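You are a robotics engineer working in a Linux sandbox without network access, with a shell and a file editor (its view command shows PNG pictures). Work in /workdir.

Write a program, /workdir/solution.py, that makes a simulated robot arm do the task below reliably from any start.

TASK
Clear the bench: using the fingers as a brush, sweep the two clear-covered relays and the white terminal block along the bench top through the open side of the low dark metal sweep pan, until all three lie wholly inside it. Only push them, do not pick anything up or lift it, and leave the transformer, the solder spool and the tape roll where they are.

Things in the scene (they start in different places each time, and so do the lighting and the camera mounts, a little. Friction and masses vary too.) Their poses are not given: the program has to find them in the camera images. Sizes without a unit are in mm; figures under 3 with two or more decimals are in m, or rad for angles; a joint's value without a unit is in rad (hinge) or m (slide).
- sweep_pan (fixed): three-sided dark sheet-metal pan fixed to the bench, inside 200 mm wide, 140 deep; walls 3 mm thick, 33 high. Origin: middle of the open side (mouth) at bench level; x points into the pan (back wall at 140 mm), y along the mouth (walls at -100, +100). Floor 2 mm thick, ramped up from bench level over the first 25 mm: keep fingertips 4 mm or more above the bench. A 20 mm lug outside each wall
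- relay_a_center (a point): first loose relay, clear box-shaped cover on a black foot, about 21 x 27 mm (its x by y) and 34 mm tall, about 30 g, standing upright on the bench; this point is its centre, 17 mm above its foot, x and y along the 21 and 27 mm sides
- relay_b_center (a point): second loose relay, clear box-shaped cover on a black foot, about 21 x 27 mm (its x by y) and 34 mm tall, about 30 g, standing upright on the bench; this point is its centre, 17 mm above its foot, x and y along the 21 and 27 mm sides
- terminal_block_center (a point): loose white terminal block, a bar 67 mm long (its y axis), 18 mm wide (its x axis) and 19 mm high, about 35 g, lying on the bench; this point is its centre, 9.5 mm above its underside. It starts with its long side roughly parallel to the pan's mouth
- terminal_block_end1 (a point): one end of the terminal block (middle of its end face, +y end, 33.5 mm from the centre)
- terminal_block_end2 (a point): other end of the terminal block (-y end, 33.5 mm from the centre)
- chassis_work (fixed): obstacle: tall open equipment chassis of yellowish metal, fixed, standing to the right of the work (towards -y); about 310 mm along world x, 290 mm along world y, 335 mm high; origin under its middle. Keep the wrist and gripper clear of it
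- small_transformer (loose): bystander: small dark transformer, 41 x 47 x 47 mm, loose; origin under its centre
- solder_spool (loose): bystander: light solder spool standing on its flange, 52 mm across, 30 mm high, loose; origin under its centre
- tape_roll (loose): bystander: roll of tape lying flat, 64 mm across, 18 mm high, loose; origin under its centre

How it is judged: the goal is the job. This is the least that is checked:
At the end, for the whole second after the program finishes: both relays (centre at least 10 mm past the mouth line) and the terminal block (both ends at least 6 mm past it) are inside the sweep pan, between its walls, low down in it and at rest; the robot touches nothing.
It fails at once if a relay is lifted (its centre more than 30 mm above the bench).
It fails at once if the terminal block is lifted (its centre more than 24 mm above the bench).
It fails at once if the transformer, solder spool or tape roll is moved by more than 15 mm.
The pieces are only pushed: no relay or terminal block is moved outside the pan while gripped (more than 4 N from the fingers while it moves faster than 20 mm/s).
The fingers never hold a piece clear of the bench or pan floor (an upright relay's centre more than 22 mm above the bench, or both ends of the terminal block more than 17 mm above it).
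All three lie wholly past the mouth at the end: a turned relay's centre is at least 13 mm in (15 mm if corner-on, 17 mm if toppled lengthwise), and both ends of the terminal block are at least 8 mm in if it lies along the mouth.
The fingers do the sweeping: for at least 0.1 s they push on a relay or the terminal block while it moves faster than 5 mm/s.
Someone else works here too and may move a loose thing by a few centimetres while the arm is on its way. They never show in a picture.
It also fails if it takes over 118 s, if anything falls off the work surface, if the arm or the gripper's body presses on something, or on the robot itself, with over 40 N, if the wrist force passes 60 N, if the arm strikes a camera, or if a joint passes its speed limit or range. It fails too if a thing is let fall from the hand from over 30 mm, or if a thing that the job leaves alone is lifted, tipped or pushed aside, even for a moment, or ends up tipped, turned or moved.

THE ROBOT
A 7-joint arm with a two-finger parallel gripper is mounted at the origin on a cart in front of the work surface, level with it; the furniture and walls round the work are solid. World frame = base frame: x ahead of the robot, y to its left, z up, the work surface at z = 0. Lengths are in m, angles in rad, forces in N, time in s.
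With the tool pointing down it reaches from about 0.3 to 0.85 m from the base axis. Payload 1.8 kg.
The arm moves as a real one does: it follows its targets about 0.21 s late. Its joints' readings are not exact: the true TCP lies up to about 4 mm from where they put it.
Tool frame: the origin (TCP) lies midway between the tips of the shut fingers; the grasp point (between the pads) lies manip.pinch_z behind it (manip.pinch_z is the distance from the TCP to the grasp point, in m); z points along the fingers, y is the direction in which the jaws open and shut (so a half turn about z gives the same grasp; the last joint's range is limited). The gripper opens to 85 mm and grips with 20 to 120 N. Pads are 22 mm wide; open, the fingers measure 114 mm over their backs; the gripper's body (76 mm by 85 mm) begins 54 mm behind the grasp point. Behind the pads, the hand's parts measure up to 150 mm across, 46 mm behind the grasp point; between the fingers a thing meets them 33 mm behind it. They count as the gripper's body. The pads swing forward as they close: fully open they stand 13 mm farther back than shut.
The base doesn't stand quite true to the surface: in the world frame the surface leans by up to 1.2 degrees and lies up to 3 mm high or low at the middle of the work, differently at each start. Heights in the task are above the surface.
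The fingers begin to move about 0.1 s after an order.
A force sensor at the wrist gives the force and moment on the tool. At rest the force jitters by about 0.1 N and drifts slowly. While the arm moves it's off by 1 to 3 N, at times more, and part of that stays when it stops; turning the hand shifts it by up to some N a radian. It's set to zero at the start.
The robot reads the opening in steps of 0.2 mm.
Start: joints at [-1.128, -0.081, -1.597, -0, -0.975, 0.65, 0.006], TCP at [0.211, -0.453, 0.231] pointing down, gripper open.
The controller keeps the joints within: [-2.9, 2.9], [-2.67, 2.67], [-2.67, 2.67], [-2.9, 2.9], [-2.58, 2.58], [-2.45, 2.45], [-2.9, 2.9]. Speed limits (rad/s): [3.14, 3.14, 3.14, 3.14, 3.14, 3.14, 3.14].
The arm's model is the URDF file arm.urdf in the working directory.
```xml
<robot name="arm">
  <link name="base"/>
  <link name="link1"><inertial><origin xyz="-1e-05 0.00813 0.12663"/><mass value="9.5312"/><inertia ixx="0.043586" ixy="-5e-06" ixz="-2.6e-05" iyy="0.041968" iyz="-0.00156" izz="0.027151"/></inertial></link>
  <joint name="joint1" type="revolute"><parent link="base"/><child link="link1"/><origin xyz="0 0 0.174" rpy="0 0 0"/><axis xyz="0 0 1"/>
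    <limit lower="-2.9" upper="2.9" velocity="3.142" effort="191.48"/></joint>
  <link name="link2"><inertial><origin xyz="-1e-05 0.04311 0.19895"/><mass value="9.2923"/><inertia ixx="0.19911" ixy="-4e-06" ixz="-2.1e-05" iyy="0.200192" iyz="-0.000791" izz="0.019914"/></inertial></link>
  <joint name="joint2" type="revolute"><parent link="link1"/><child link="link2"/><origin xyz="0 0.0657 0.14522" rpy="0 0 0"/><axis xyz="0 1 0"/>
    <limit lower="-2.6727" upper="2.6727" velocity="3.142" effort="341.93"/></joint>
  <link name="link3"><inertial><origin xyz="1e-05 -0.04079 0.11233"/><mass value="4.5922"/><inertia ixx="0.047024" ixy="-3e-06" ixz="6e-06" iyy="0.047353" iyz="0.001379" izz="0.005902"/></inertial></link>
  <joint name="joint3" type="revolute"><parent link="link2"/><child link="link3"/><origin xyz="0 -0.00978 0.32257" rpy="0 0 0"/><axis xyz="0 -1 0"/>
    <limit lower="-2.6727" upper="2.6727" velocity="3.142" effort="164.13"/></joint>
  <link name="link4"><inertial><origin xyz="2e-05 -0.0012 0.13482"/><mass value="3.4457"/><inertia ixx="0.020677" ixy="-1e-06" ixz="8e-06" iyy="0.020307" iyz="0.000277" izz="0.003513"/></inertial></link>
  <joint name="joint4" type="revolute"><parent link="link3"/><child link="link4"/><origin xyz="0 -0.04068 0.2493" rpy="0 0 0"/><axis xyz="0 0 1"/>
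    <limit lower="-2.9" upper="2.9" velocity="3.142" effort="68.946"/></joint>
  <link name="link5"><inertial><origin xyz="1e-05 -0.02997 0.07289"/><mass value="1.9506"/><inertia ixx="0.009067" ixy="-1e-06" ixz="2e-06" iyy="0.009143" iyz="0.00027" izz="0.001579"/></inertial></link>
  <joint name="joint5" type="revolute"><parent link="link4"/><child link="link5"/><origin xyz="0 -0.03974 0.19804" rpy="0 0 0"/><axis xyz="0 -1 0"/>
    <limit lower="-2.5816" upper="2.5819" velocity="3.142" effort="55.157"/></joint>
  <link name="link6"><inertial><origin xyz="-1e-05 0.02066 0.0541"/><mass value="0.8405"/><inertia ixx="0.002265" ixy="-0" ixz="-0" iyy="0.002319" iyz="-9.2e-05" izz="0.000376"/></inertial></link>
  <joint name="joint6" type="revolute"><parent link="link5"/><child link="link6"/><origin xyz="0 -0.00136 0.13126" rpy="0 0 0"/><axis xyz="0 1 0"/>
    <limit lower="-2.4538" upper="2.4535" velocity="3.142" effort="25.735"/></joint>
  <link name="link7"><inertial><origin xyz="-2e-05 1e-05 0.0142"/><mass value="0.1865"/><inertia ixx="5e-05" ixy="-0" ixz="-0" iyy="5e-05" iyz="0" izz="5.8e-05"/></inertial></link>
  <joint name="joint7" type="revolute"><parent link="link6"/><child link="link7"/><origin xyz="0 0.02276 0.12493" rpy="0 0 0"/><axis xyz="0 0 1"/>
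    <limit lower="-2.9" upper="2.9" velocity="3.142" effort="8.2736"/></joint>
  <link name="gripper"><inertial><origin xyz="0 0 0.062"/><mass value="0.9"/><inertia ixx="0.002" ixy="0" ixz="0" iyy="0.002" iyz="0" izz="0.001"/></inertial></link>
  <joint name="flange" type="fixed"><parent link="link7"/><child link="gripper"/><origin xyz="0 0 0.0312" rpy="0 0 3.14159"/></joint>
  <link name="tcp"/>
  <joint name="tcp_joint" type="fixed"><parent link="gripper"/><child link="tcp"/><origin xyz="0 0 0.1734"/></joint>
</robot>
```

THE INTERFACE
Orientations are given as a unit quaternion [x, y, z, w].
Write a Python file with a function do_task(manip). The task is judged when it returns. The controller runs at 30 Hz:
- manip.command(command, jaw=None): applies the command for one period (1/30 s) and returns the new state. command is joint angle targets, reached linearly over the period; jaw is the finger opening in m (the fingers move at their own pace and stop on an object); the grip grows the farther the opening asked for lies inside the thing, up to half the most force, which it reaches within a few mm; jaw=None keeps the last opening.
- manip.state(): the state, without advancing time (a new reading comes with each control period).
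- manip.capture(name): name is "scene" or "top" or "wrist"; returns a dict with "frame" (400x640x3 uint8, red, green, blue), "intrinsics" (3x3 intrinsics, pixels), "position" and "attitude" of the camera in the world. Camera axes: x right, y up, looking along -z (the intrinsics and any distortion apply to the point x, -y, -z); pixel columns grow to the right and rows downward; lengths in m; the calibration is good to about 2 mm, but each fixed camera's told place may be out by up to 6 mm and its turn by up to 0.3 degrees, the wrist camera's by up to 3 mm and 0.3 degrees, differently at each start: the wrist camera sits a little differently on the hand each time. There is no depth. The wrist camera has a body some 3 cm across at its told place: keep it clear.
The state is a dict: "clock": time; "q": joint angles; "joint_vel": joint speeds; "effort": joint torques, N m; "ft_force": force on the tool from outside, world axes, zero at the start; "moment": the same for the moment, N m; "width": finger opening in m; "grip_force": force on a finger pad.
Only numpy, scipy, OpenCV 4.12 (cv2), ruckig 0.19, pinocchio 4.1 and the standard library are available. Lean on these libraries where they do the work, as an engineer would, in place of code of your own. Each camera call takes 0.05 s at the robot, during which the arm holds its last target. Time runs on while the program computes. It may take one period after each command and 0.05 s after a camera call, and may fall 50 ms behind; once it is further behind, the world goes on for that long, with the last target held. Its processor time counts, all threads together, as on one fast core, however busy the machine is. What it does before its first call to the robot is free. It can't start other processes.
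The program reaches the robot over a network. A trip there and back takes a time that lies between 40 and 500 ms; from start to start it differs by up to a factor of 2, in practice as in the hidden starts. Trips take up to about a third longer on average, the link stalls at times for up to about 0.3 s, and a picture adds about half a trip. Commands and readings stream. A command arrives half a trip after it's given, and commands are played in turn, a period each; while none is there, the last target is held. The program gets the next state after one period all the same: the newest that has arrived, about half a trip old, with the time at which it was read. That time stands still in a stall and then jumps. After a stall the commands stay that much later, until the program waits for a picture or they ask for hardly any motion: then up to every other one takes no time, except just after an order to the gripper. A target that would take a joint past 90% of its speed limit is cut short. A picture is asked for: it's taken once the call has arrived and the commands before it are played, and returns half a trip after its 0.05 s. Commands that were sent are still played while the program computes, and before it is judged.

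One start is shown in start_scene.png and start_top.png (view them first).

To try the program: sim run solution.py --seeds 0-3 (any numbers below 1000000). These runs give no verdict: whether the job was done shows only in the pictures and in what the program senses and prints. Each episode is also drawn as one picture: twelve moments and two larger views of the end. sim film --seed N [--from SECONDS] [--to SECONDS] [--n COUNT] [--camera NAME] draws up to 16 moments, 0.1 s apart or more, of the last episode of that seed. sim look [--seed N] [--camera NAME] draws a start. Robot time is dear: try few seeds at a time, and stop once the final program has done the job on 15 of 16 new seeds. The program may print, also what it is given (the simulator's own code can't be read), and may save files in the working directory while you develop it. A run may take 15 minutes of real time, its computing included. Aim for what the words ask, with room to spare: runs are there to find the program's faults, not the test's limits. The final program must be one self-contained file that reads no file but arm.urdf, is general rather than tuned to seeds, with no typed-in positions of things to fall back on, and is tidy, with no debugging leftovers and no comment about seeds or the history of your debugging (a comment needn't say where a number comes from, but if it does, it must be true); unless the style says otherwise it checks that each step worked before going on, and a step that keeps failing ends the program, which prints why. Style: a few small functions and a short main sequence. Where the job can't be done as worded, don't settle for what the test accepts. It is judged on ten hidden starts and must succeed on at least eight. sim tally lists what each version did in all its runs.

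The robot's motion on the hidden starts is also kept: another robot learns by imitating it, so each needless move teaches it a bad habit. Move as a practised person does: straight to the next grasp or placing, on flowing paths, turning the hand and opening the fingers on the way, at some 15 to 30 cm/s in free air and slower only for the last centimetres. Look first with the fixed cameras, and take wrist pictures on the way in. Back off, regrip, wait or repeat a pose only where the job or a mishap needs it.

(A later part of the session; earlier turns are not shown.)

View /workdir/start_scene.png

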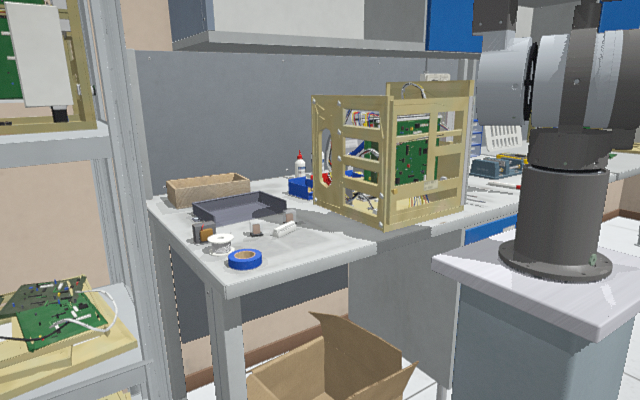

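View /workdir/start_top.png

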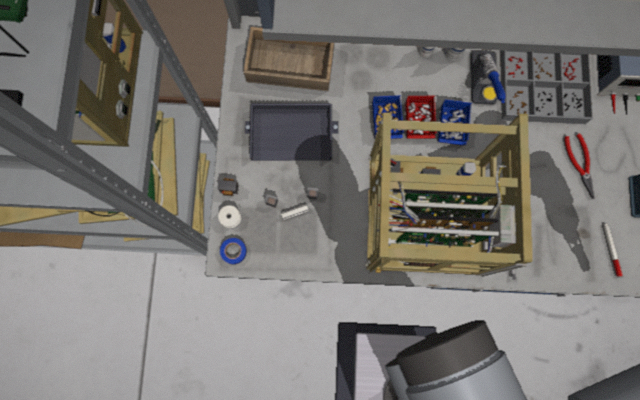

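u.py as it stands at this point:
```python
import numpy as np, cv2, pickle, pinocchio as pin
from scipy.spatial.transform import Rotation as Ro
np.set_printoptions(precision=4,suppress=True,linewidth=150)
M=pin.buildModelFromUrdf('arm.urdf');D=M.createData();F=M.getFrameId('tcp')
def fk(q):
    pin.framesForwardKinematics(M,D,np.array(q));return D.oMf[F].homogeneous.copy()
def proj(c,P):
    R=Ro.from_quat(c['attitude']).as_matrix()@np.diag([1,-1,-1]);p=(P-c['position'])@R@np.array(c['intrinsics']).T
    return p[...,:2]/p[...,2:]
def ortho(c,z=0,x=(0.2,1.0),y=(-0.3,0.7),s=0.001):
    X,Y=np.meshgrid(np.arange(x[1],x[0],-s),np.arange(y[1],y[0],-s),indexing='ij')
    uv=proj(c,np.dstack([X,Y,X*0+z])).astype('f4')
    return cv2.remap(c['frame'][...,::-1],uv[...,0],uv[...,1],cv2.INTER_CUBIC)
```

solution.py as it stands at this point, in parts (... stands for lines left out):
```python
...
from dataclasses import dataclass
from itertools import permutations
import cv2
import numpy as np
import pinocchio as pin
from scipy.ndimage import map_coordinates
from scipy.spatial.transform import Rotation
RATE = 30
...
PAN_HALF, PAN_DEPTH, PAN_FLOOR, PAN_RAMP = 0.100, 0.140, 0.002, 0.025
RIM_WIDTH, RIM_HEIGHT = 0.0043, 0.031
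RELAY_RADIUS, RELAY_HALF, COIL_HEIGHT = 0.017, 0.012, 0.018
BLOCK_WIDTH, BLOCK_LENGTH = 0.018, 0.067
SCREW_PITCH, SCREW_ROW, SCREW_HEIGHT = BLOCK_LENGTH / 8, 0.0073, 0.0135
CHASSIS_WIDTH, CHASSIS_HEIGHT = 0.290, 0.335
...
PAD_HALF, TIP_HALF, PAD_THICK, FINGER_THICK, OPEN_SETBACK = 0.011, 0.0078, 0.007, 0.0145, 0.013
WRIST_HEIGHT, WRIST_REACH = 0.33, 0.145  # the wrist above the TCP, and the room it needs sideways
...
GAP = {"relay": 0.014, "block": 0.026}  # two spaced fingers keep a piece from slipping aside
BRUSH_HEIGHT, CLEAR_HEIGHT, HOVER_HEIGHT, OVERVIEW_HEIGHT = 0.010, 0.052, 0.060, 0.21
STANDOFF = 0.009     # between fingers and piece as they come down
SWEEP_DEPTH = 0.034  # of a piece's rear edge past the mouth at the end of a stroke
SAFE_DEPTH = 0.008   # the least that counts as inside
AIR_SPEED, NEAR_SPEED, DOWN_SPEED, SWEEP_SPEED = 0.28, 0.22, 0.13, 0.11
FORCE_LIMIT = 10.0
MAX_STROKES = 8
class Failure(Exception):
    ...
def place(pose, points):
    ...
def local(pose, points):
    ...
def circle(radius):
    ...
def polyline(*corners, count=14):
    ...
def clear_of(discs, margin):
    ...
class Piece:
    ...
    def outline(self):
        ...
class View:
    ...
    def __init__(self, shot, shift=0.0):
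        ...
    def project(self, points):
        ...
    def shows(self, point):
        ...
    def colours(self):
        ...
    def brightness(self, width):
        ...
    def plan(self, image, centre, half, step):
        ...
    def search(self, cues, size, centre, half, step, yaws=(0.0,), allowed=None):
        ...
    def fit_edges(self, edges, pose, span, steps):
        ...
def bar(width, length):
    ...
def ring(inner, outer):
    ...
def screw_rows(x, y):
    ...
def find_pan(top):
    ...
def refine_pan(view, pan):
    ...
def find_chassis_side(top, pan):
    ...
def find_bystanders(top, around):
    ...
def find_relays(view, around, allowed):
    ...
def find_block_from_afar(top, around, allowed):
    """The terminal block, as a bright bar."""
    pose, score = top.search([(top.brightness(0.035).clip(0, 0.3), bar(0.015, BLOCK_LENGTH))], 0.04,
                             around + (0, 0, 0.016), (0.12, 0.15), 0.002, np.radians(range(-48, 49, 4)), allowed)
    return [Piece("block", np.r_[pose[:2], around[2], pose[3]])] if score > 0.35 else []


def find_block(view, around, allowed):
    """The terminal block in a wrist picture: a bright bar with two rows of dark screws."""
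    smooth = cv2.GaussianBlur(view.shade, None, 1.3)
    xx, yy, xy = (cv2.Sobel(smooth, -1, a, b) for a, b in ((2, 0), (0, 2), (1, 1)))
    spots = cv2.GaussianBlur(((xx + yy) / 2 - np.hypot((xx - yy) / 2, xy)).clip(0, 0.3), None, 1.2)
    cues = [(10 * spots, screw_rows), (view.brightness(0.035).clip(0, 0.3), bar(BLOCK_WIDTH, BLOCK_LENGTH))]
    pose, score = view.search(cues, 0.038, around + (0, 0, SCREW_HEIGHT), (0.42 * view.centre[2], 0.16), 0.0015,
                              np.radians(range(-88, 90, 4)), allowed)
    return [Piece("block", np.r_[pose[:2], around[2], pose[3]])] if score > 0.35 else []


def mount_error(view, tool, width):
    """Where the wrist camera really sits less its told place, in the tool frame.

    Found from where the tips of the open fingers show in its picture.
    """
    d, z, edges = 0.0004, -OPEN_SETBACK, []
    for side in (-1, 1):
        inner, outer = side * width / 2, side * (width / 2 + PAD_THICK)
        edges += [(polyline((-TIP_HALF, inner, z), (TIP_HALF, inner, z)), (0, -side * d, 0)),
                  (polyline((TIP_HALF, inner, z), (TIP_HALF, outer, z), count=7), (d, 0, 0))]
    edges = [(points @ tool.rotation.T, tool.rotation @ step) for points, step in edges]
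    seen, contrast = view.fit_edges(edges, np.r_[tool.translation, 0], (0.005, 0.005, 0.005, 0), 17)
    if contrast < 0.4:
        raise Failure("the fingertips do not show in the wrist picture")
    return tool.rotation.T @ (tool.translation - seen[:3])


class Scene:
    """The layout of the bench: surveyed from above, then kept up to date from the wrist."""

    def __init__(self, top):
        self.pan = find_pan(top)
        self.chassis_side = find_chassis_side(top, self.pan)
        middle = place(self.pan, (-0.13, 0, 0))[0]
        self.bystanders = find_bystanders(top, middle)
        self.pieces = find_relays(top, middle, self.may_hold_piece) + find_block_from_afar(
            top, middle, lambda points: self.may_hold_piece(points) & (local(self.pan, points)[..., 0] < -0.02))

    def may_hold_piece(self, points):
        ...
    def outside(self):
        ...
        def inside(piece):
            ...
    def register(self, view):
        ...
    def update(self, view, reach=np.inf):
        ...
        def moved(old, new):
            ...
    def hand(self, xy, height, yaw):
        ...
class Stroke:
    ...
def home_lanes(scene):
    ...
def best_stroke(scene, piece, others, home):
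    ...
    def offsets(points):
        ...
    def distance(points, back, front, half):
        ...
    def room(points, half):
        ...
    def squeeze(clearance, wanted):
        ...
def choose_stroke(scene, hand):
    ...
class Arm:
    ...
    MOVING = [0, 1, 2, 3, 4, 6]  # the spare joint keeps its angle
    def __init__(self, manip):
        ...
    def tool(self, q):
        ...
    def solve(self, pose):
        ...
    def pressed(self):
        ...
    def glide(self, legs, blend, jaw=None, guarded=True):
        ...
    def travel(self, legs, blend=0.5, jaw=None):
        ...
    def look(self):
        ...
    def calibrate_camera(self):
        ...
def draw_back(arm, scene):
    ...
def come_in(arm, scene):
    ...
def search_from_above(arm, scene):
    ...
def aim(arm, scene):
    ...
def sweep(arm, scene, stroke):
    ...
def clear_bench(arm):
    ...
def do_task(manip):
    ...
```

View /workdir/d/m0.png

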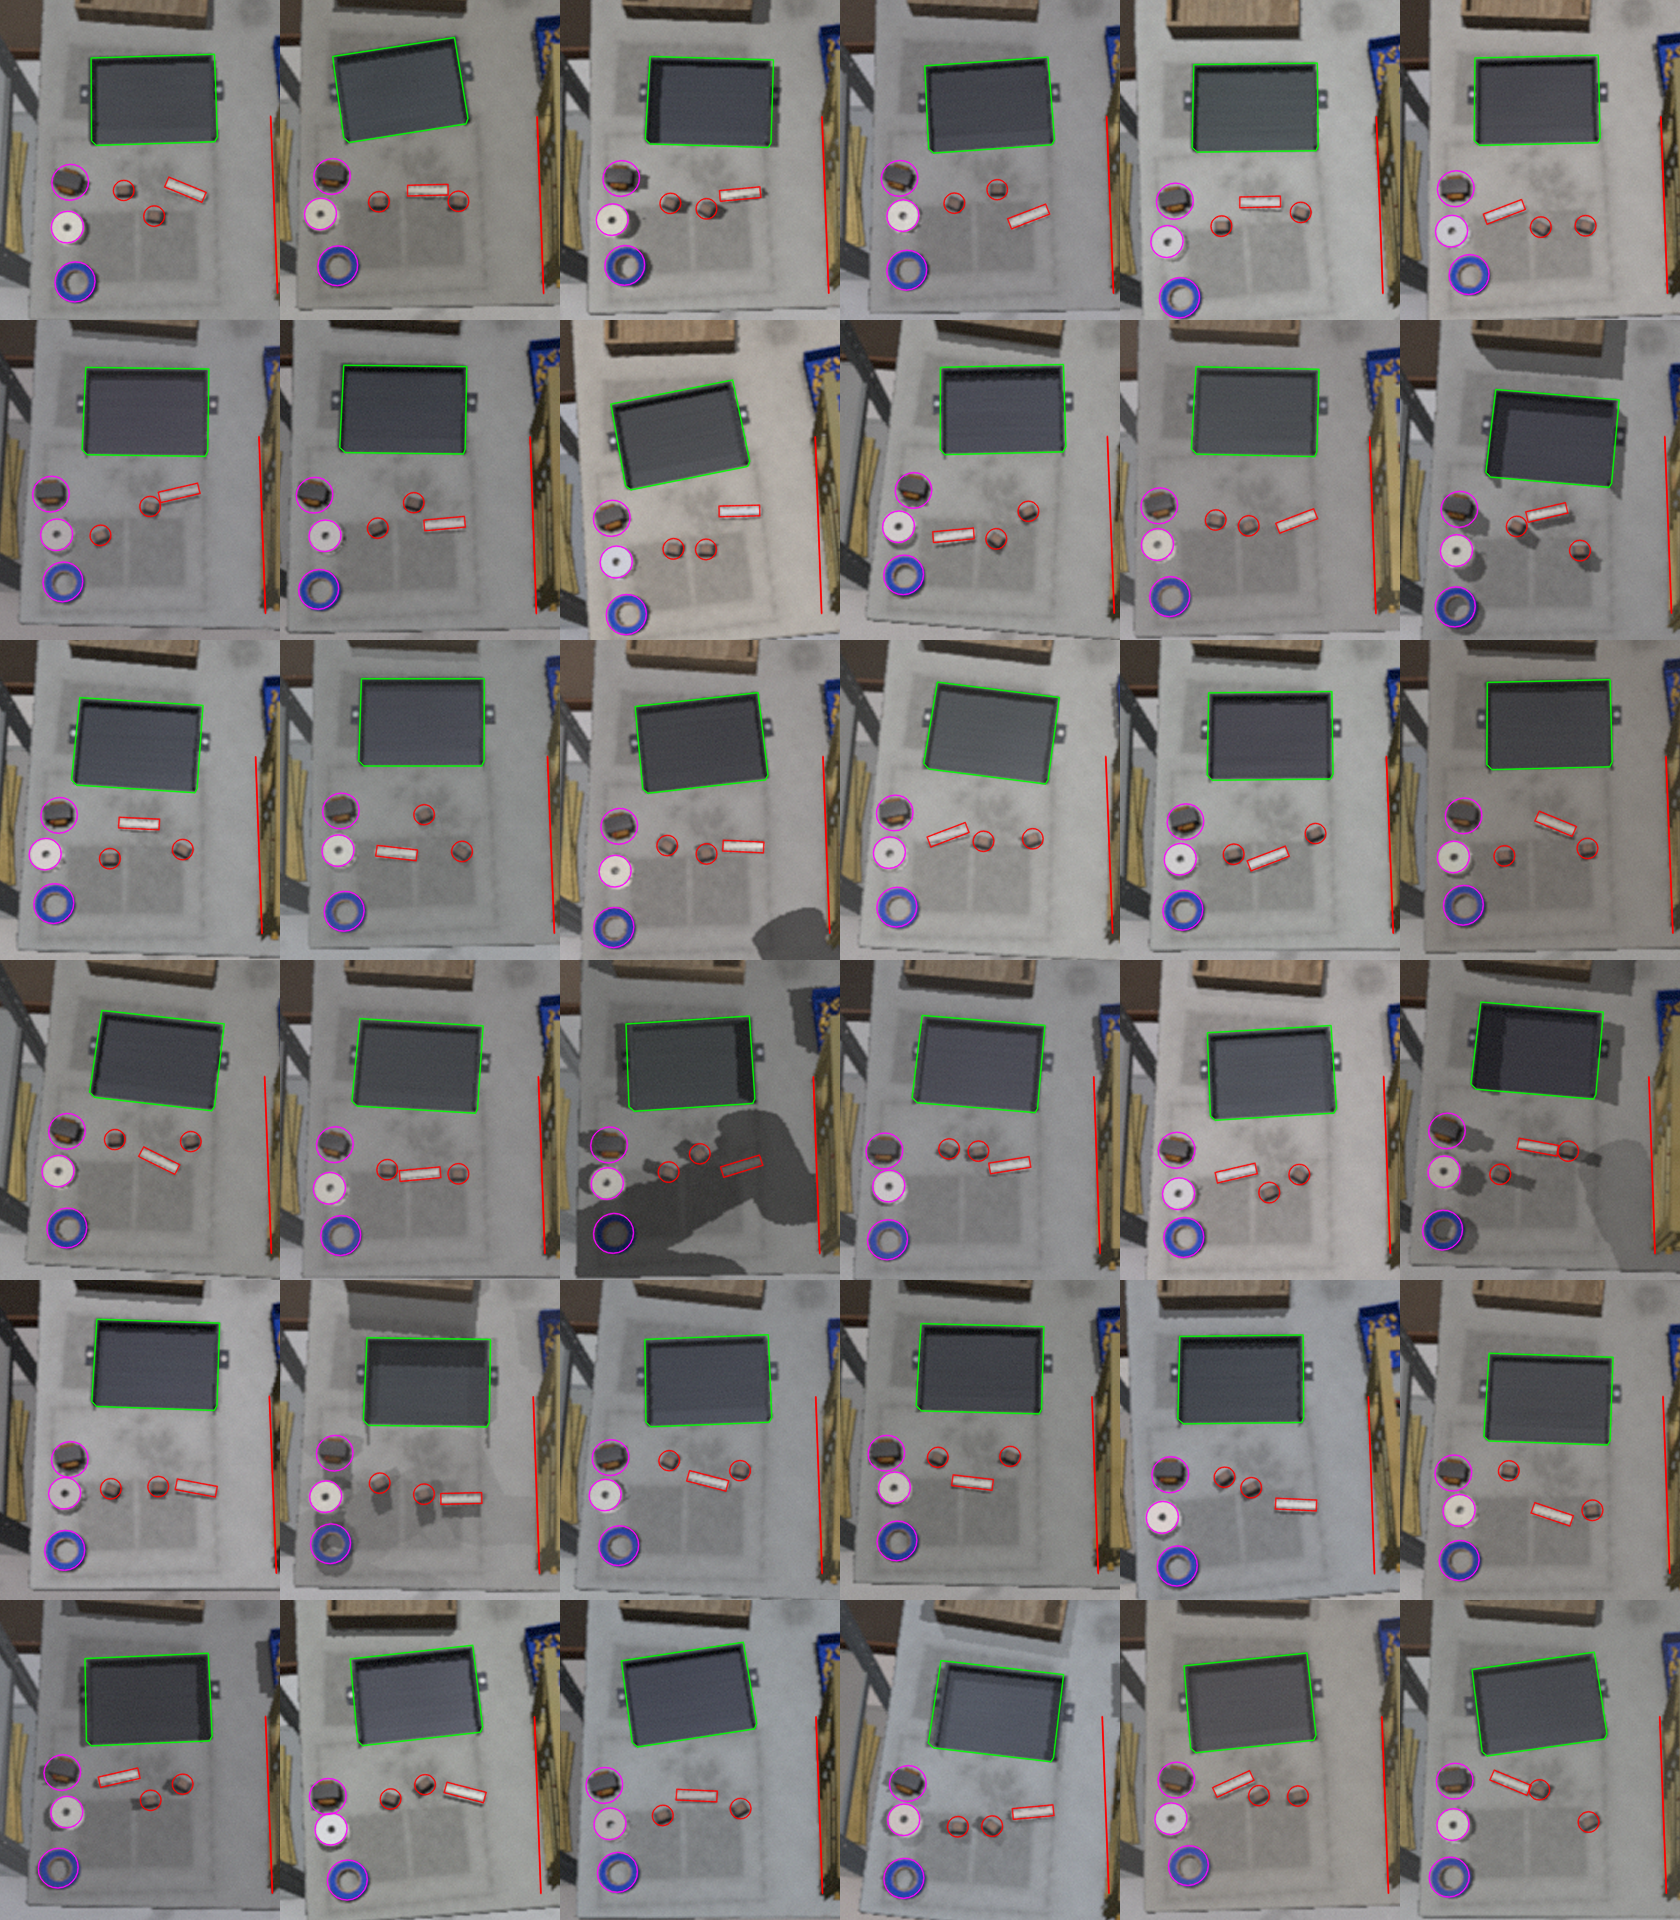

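```bash
cd /workdir; cat > h.py <<'E'
from u import *
import solution as S
rows=[]
def views():
  for k in (2273,1867,1800):
    r=pickle.load(open(f'd/r{k}.pkl','rb'))
    for e in r['ev']:
        v=S.View(r['pics'][e['i']]);v.centre=e['centre'];yield v
V=list(views());V.append(S.View([p for p in pickle.load(open('d/b2273.pkl','rb'))['pics'] if p['name']=='wrist'][3]))
for i in (3,5,7,8,9,11):
    v=V[i];smooth = cv2.GaussianBlur(v.shade, None, 1.3)
    xx, yy, xy = (cv2.Sobel(smooth, -1, a, b) for a, b in ((2, 0), (0, 2), (1, 1)))
    sp=((xx + yy) / 2 - np.hypot((xx - yy) / 2, xy)).clip(0,.15)/.15
    g=lambda a:cv2.cvtColor((a*255).astype('u1'),cv2.COLOR_GRAY2BGR)
    rows.append(np.hstack([v.rgb[...,::-1].astype('u1'),g(sp),g(v.brightness(.03).clip(0,.3)/.3)])[20:290])
cv2.imwrite('d/o.png',np.vstack(rows))
E
python3 h.py
```

View /workdir/d/o.png

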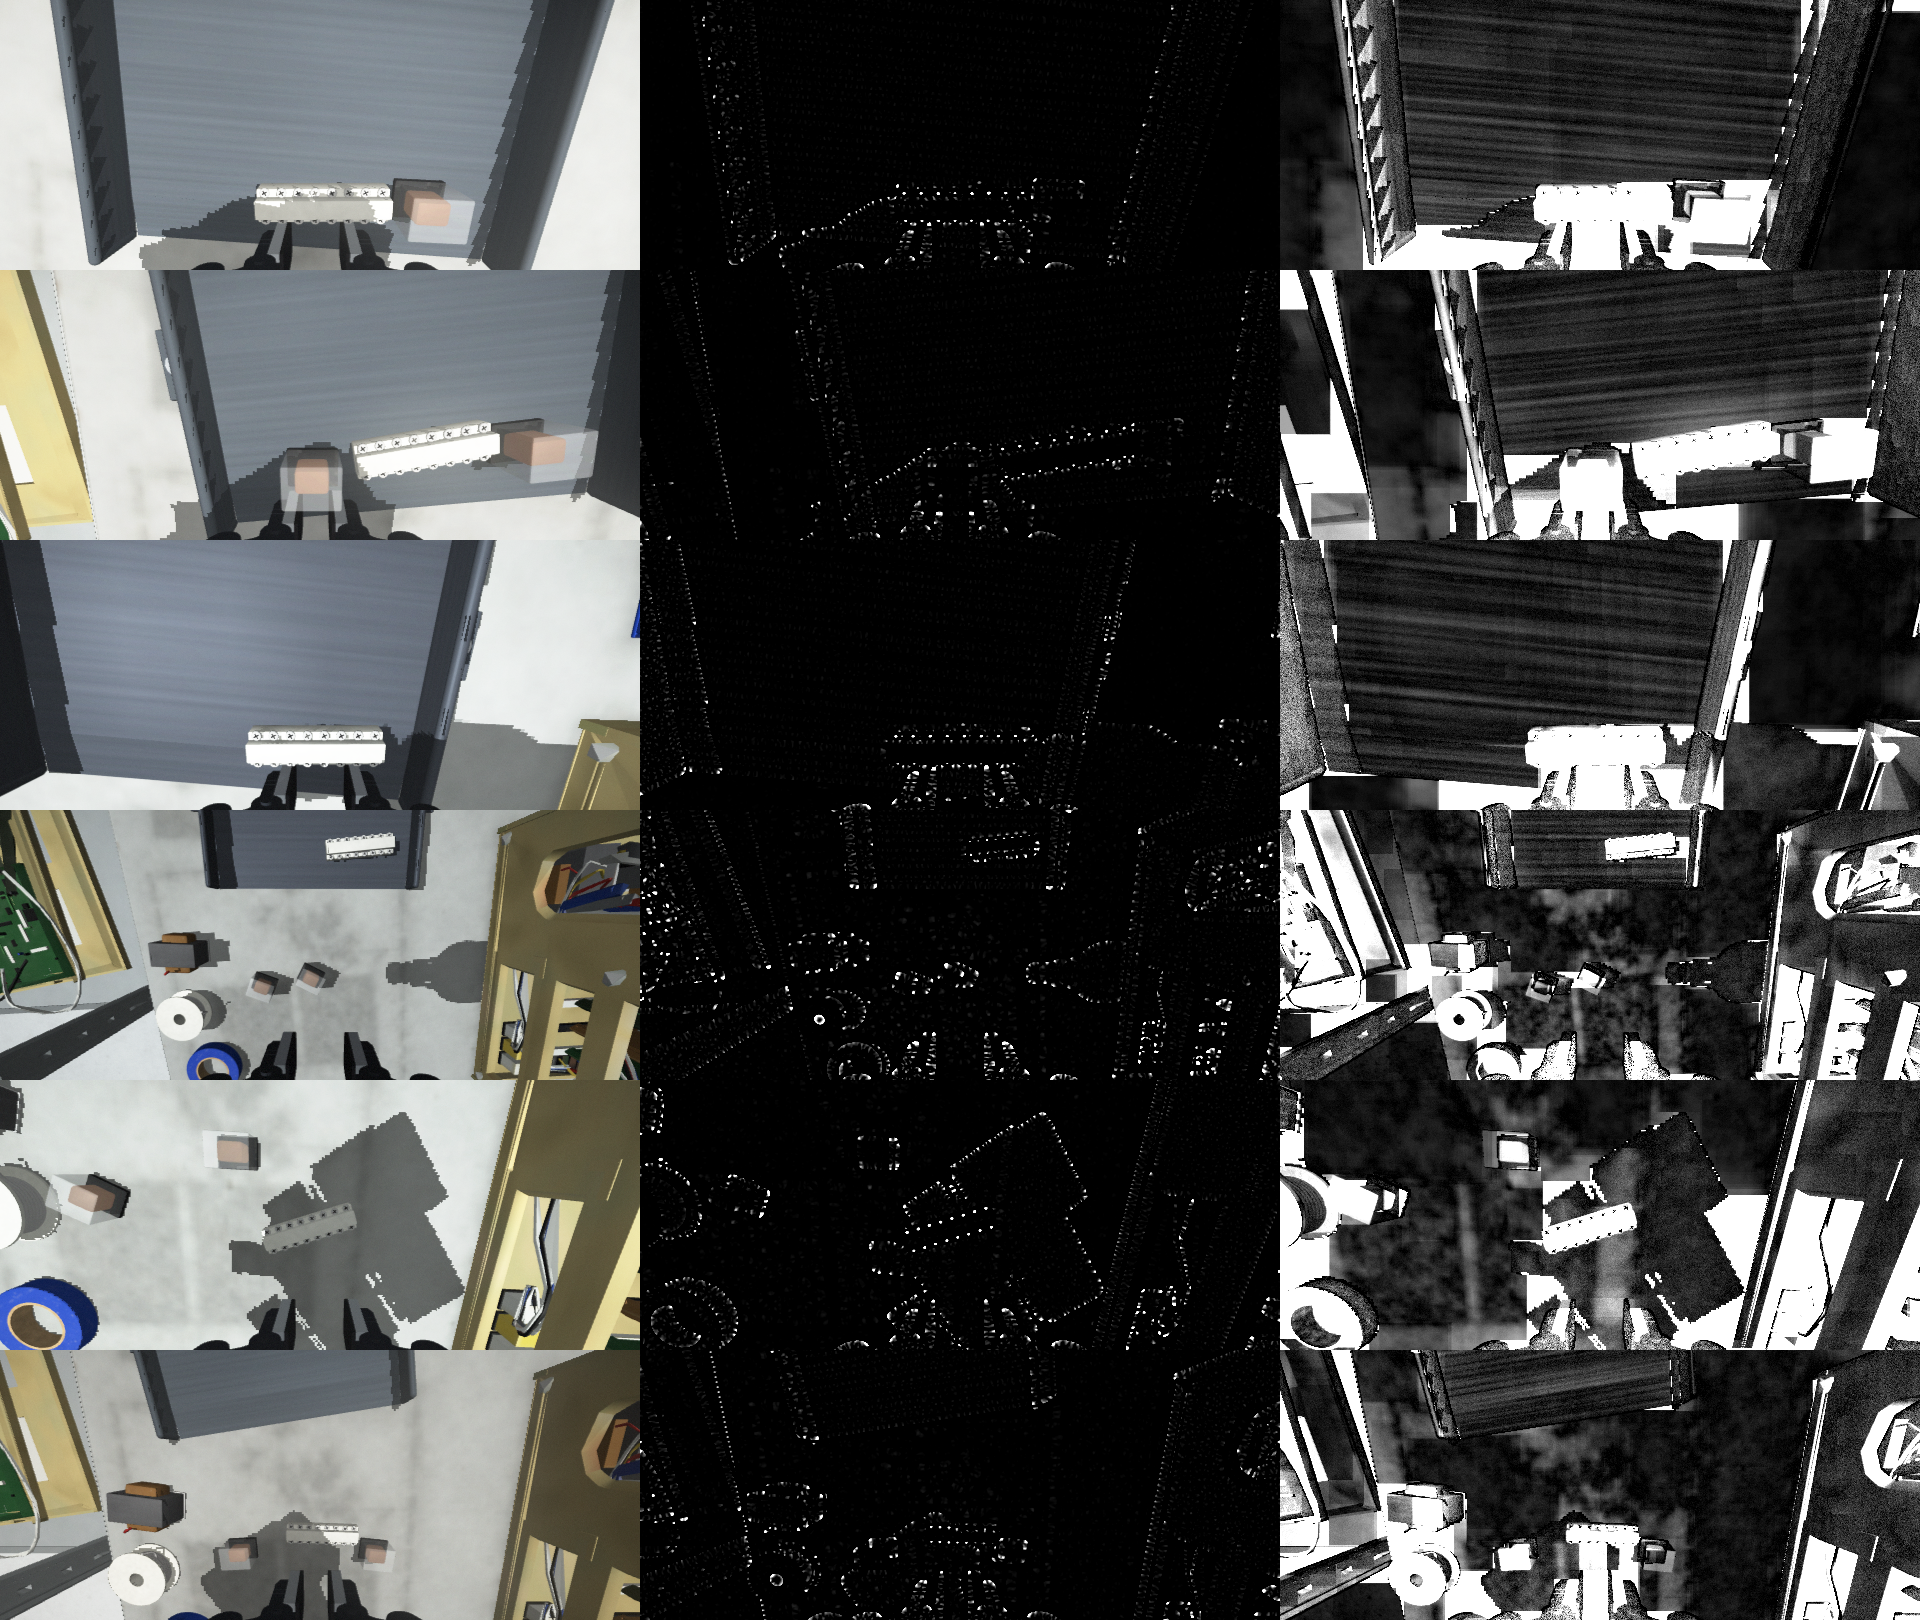

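```bash
cd /workdir; python3 - <<'E'
s=open('solution.py').read()
a=s.index("def find_block(view");b=s.index("def mount_error")
s=s[:a]+'''def find_block(view, around, allowed):
    """The terminal block in a wrist picture: brighter than both its flanks, with rows of dark screws."""
    step, half = 0.0012, 0.18
    grey = cv2.GaussianBlur(np.exp(view.shade), None, 0.8)
    filled = cv2.morphologyEx(grey, cv2.MORPH_CLOSE, np.ones((5, 5), np.uint8))
    spots = cv2.GaussianBlur(cv2.dilate(np.tanh((filled - grey) / (0.2 * filled + 10)), None), None, 0.8)
    maps, cells = view.plan(np.dstack([np.log(filled), spots]), around + (0, 0, SCREW_HEIGHT), (half, half), step)
    middle = (len(maps) - 1) / 2

    def shifted(image, x, y=0.0):
        return np.roll(image, (-round(y / step), -round(x / step)), axis=(0, 1))

    def along(image, length):
        return cv2.blur(image, (1, int(length / step) | 1))

    y = np.arange(-27, 28) * step
    comb = -np.cos(2 * np.pi * y / SCREW_PITCH)[:, None] * np.pi / len(y)
    best, best_score = None, 0.0
    for yaw in np.radians(range(-88, 90, 4)):
        turn = cv2.getRotationMatrix2D((middle, middle), np.degrees(yaw), 1)
        shade, spots = cv2.split(cv2.warpAffine(maps, turn, maps.shape[:2]))
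        flanks = np.minimum(*(along(np.tanh((shade - shifted(shade, x)) / 0.08), BLOCK_LENGTH) for x in (-0.014, 0.014)))
        row = cv2.filter2D(spots, -1, comb)
        screws = (shifted(row, -SCREW_ROW) + shifted(row, SCREW_ROW)) / 2
        _, score, _, at = cv2.minMaxLoc(np.sqrt(flanks.clip(0) * screws.clip(0)))
        point = cells[0, 0, :2] + step * cv2.invertAffineTransform(turn) @ (*at, 1)
        if score > best_score and allowed(point):
            best, best_score = np.r_[point, around[2], yaw], score
    DBG.append(round(best_score,2))
    return [Piece("block", best)] if best_score > 0.3 else []


DBG=[]
'''+s[b:]
open('solution.py','w').write(s)
s=open('t.py').read()
s=s.replace("sc=[]","sc=S.DBG")
open('t.py','w').write(s)
E
python3 t.py
```

```text
2273 [0.0002 0.0029 0.0012] [0.89]
[0.49   0.3271 0.3648] [0.76, 0.59, 0.66, 0.48] [ 0.5545  0.3552 -0.0024  0.1486] [0.4534 0.3247 0.    ] [0.4361 0.4034] [0.435  0.2742] 0.06 0.11
[0.4915 0.3282 0.3615] [0.76, 0.61, 0.67, 0.48] [ 0.5543  0.3551 -0.0018  0.146 ] [ 0.4534  0.325  -0.0698] [0.4363 0.4035] [0.435  0.2742] 0.06 0.11
[0.5291 0.3284 0.2745] [0.83, 0.68, 0.71, 0.47] [ 0.5547  0.3553 -0.0019  0.1436] [0.4541 0.3248 0.    ] [0.4374 0.4031] [0.4359 0.2746] 0.06 0.11
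[0.5315 0.3283 0.2715] [0.83, 0.68, 0.71, 0.47] [ 0.5549  0.3553 -0.002   0.1456] [0.4529 0.3247 0.    ] [0.4371 0.4033] [0.4359 0.2747] 0.06 0.11
[0.4775 0.326  0.2057] [0.72] None [0.4541 0.3248 0.    ] [0.4371 0.4029] [0.4357 0.2744] 0.0 0.11
[0.4714 0.3284 0.2015] [0.71] None [0.454  0.3248 0.    ] [0.4371 0.4027] [0.4358 0.2745] 0.0 0.11
[0.6163 0.3278 0.1996] [0.5] None [0.4537 0.3338 0.    ] 0.0 0.11
[0.6213 0.3283 0.2014] [0.38] None [0.4551 0.3331 0.    ] 0.0 0.11
[0.4673 0.2915 0.2142] [0.69] None [0.4535 0.3239 0.    ] [0.4367 0.402 ] [0.4352 0.2737] 0.0 0.11
[0.6437 0.3076 0.1478] [0.26] None [0.5927 0.3057] 0.0 0.11
[0.4927 0.3271 0.2018] [0.72] None [0.4656 0.3318 0.6981] [0.4369 0.4023] 0.0 0.11
[0.6368 0.3699 0.148 ] [0.67] None [0.5865 0.3564 0.2094] [0.5987 0.307 ] 0.0 0.11
[0.4724 0.4004 0.202 ] [0.19] None [0.4362 0.4031] 0.0 0.11
[0.629  0.4114 0.148 ] [0.71] None [0.5921 0.3578 0.2094] [0.5984 0.3078] [0.5783 0.412 ] 0.0 0.11
1867 [0.0014 0.0005 0.0008] [0.97]
[0.4899 0.3288 0.3666] [0.85, 0.63, 0.7, 0.48] [ 0.5454  0.3363  0.002  -0.0617] [0.4562 0.2802 0.1396] [0.4441 0.3995] [0.4317 0.339 ] 0.06 0.11
[0.492  0.3306 0.3623] [0.86, 0.64, 0.71, 0.48] [ 0.5454  0.3363  0.002  -0.0619] [0.4561 0.2805 0.1396] [0.444  0.3997] [0.4317 0.3389] 0.05 0.11
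[0.5275 0.3307 0.2782] [0.89, 0.69, 0.75, 0.29] [ 0.5459  0.337   0.0018 -0.0628] [0.4446 0.3998] [0.4506 0.3445] 0.06 0.11
[0.532  0.3306 0.2723] [0.89, 0.7, 0.76, 0.27] [ 0.5456  0.337   0.0019 -0.0606] [0.4444 0.4   ] [0.4505 0.3446] 0.06 0.11
[0.4781 0.3284 0.2066] [0.69] None [0.4568 0.2811 0.0698] [0.4444 0.3997] [0.45   0.3448] 0.0 0.11
[0.4721 0.3307 0.2023] [0.66] None [0.4567 0.281  0.1396] [0.4446 0.3998] [0.4503 0.3448] 0.0 0.11
[0.6169 0.3302 0.2006] [0.22] None [0.4576 0.3447] [0.4381 0.4018] 0.0 0.11
[0.622  0.3307 0.2023] [0.22] None [0.4596 0.3446] [0.4428 0.4026] 0.0 0.11
[0.489  0.2862 0.2157] [0.61] None [0.4564 0.2814 0.1396] [0.4447 0.3993] [0.4511 0.3448] 0.0 0.11
[0.6303 0.2883 0.1498] [0.65] None [0.5757 0.2871 0.    ] 0.0 0.11
[0.5244 0.3313 0.3302] [0.88, 0.66, 0.73, 0.59] [ 0.5453  0.3368  0.0024 -0.0598] [0.5814 0.2869 0.    ] [0.4439 0.4   ] [0.4499 0.3446] 0.06 0.11
1800 [-0.0009  0.0009  0.0025] [0.97]
[0.4539 0.2772 0.2141] [0.68] None [0.4222 0.2663 0.3491] [0.4317 0.4168] [0.4668 0.3261] 0.0 0.11
[0.6165 0.3594 0.1414] [0.23] None [0.5646 0.3488] 0.0 0.11
```

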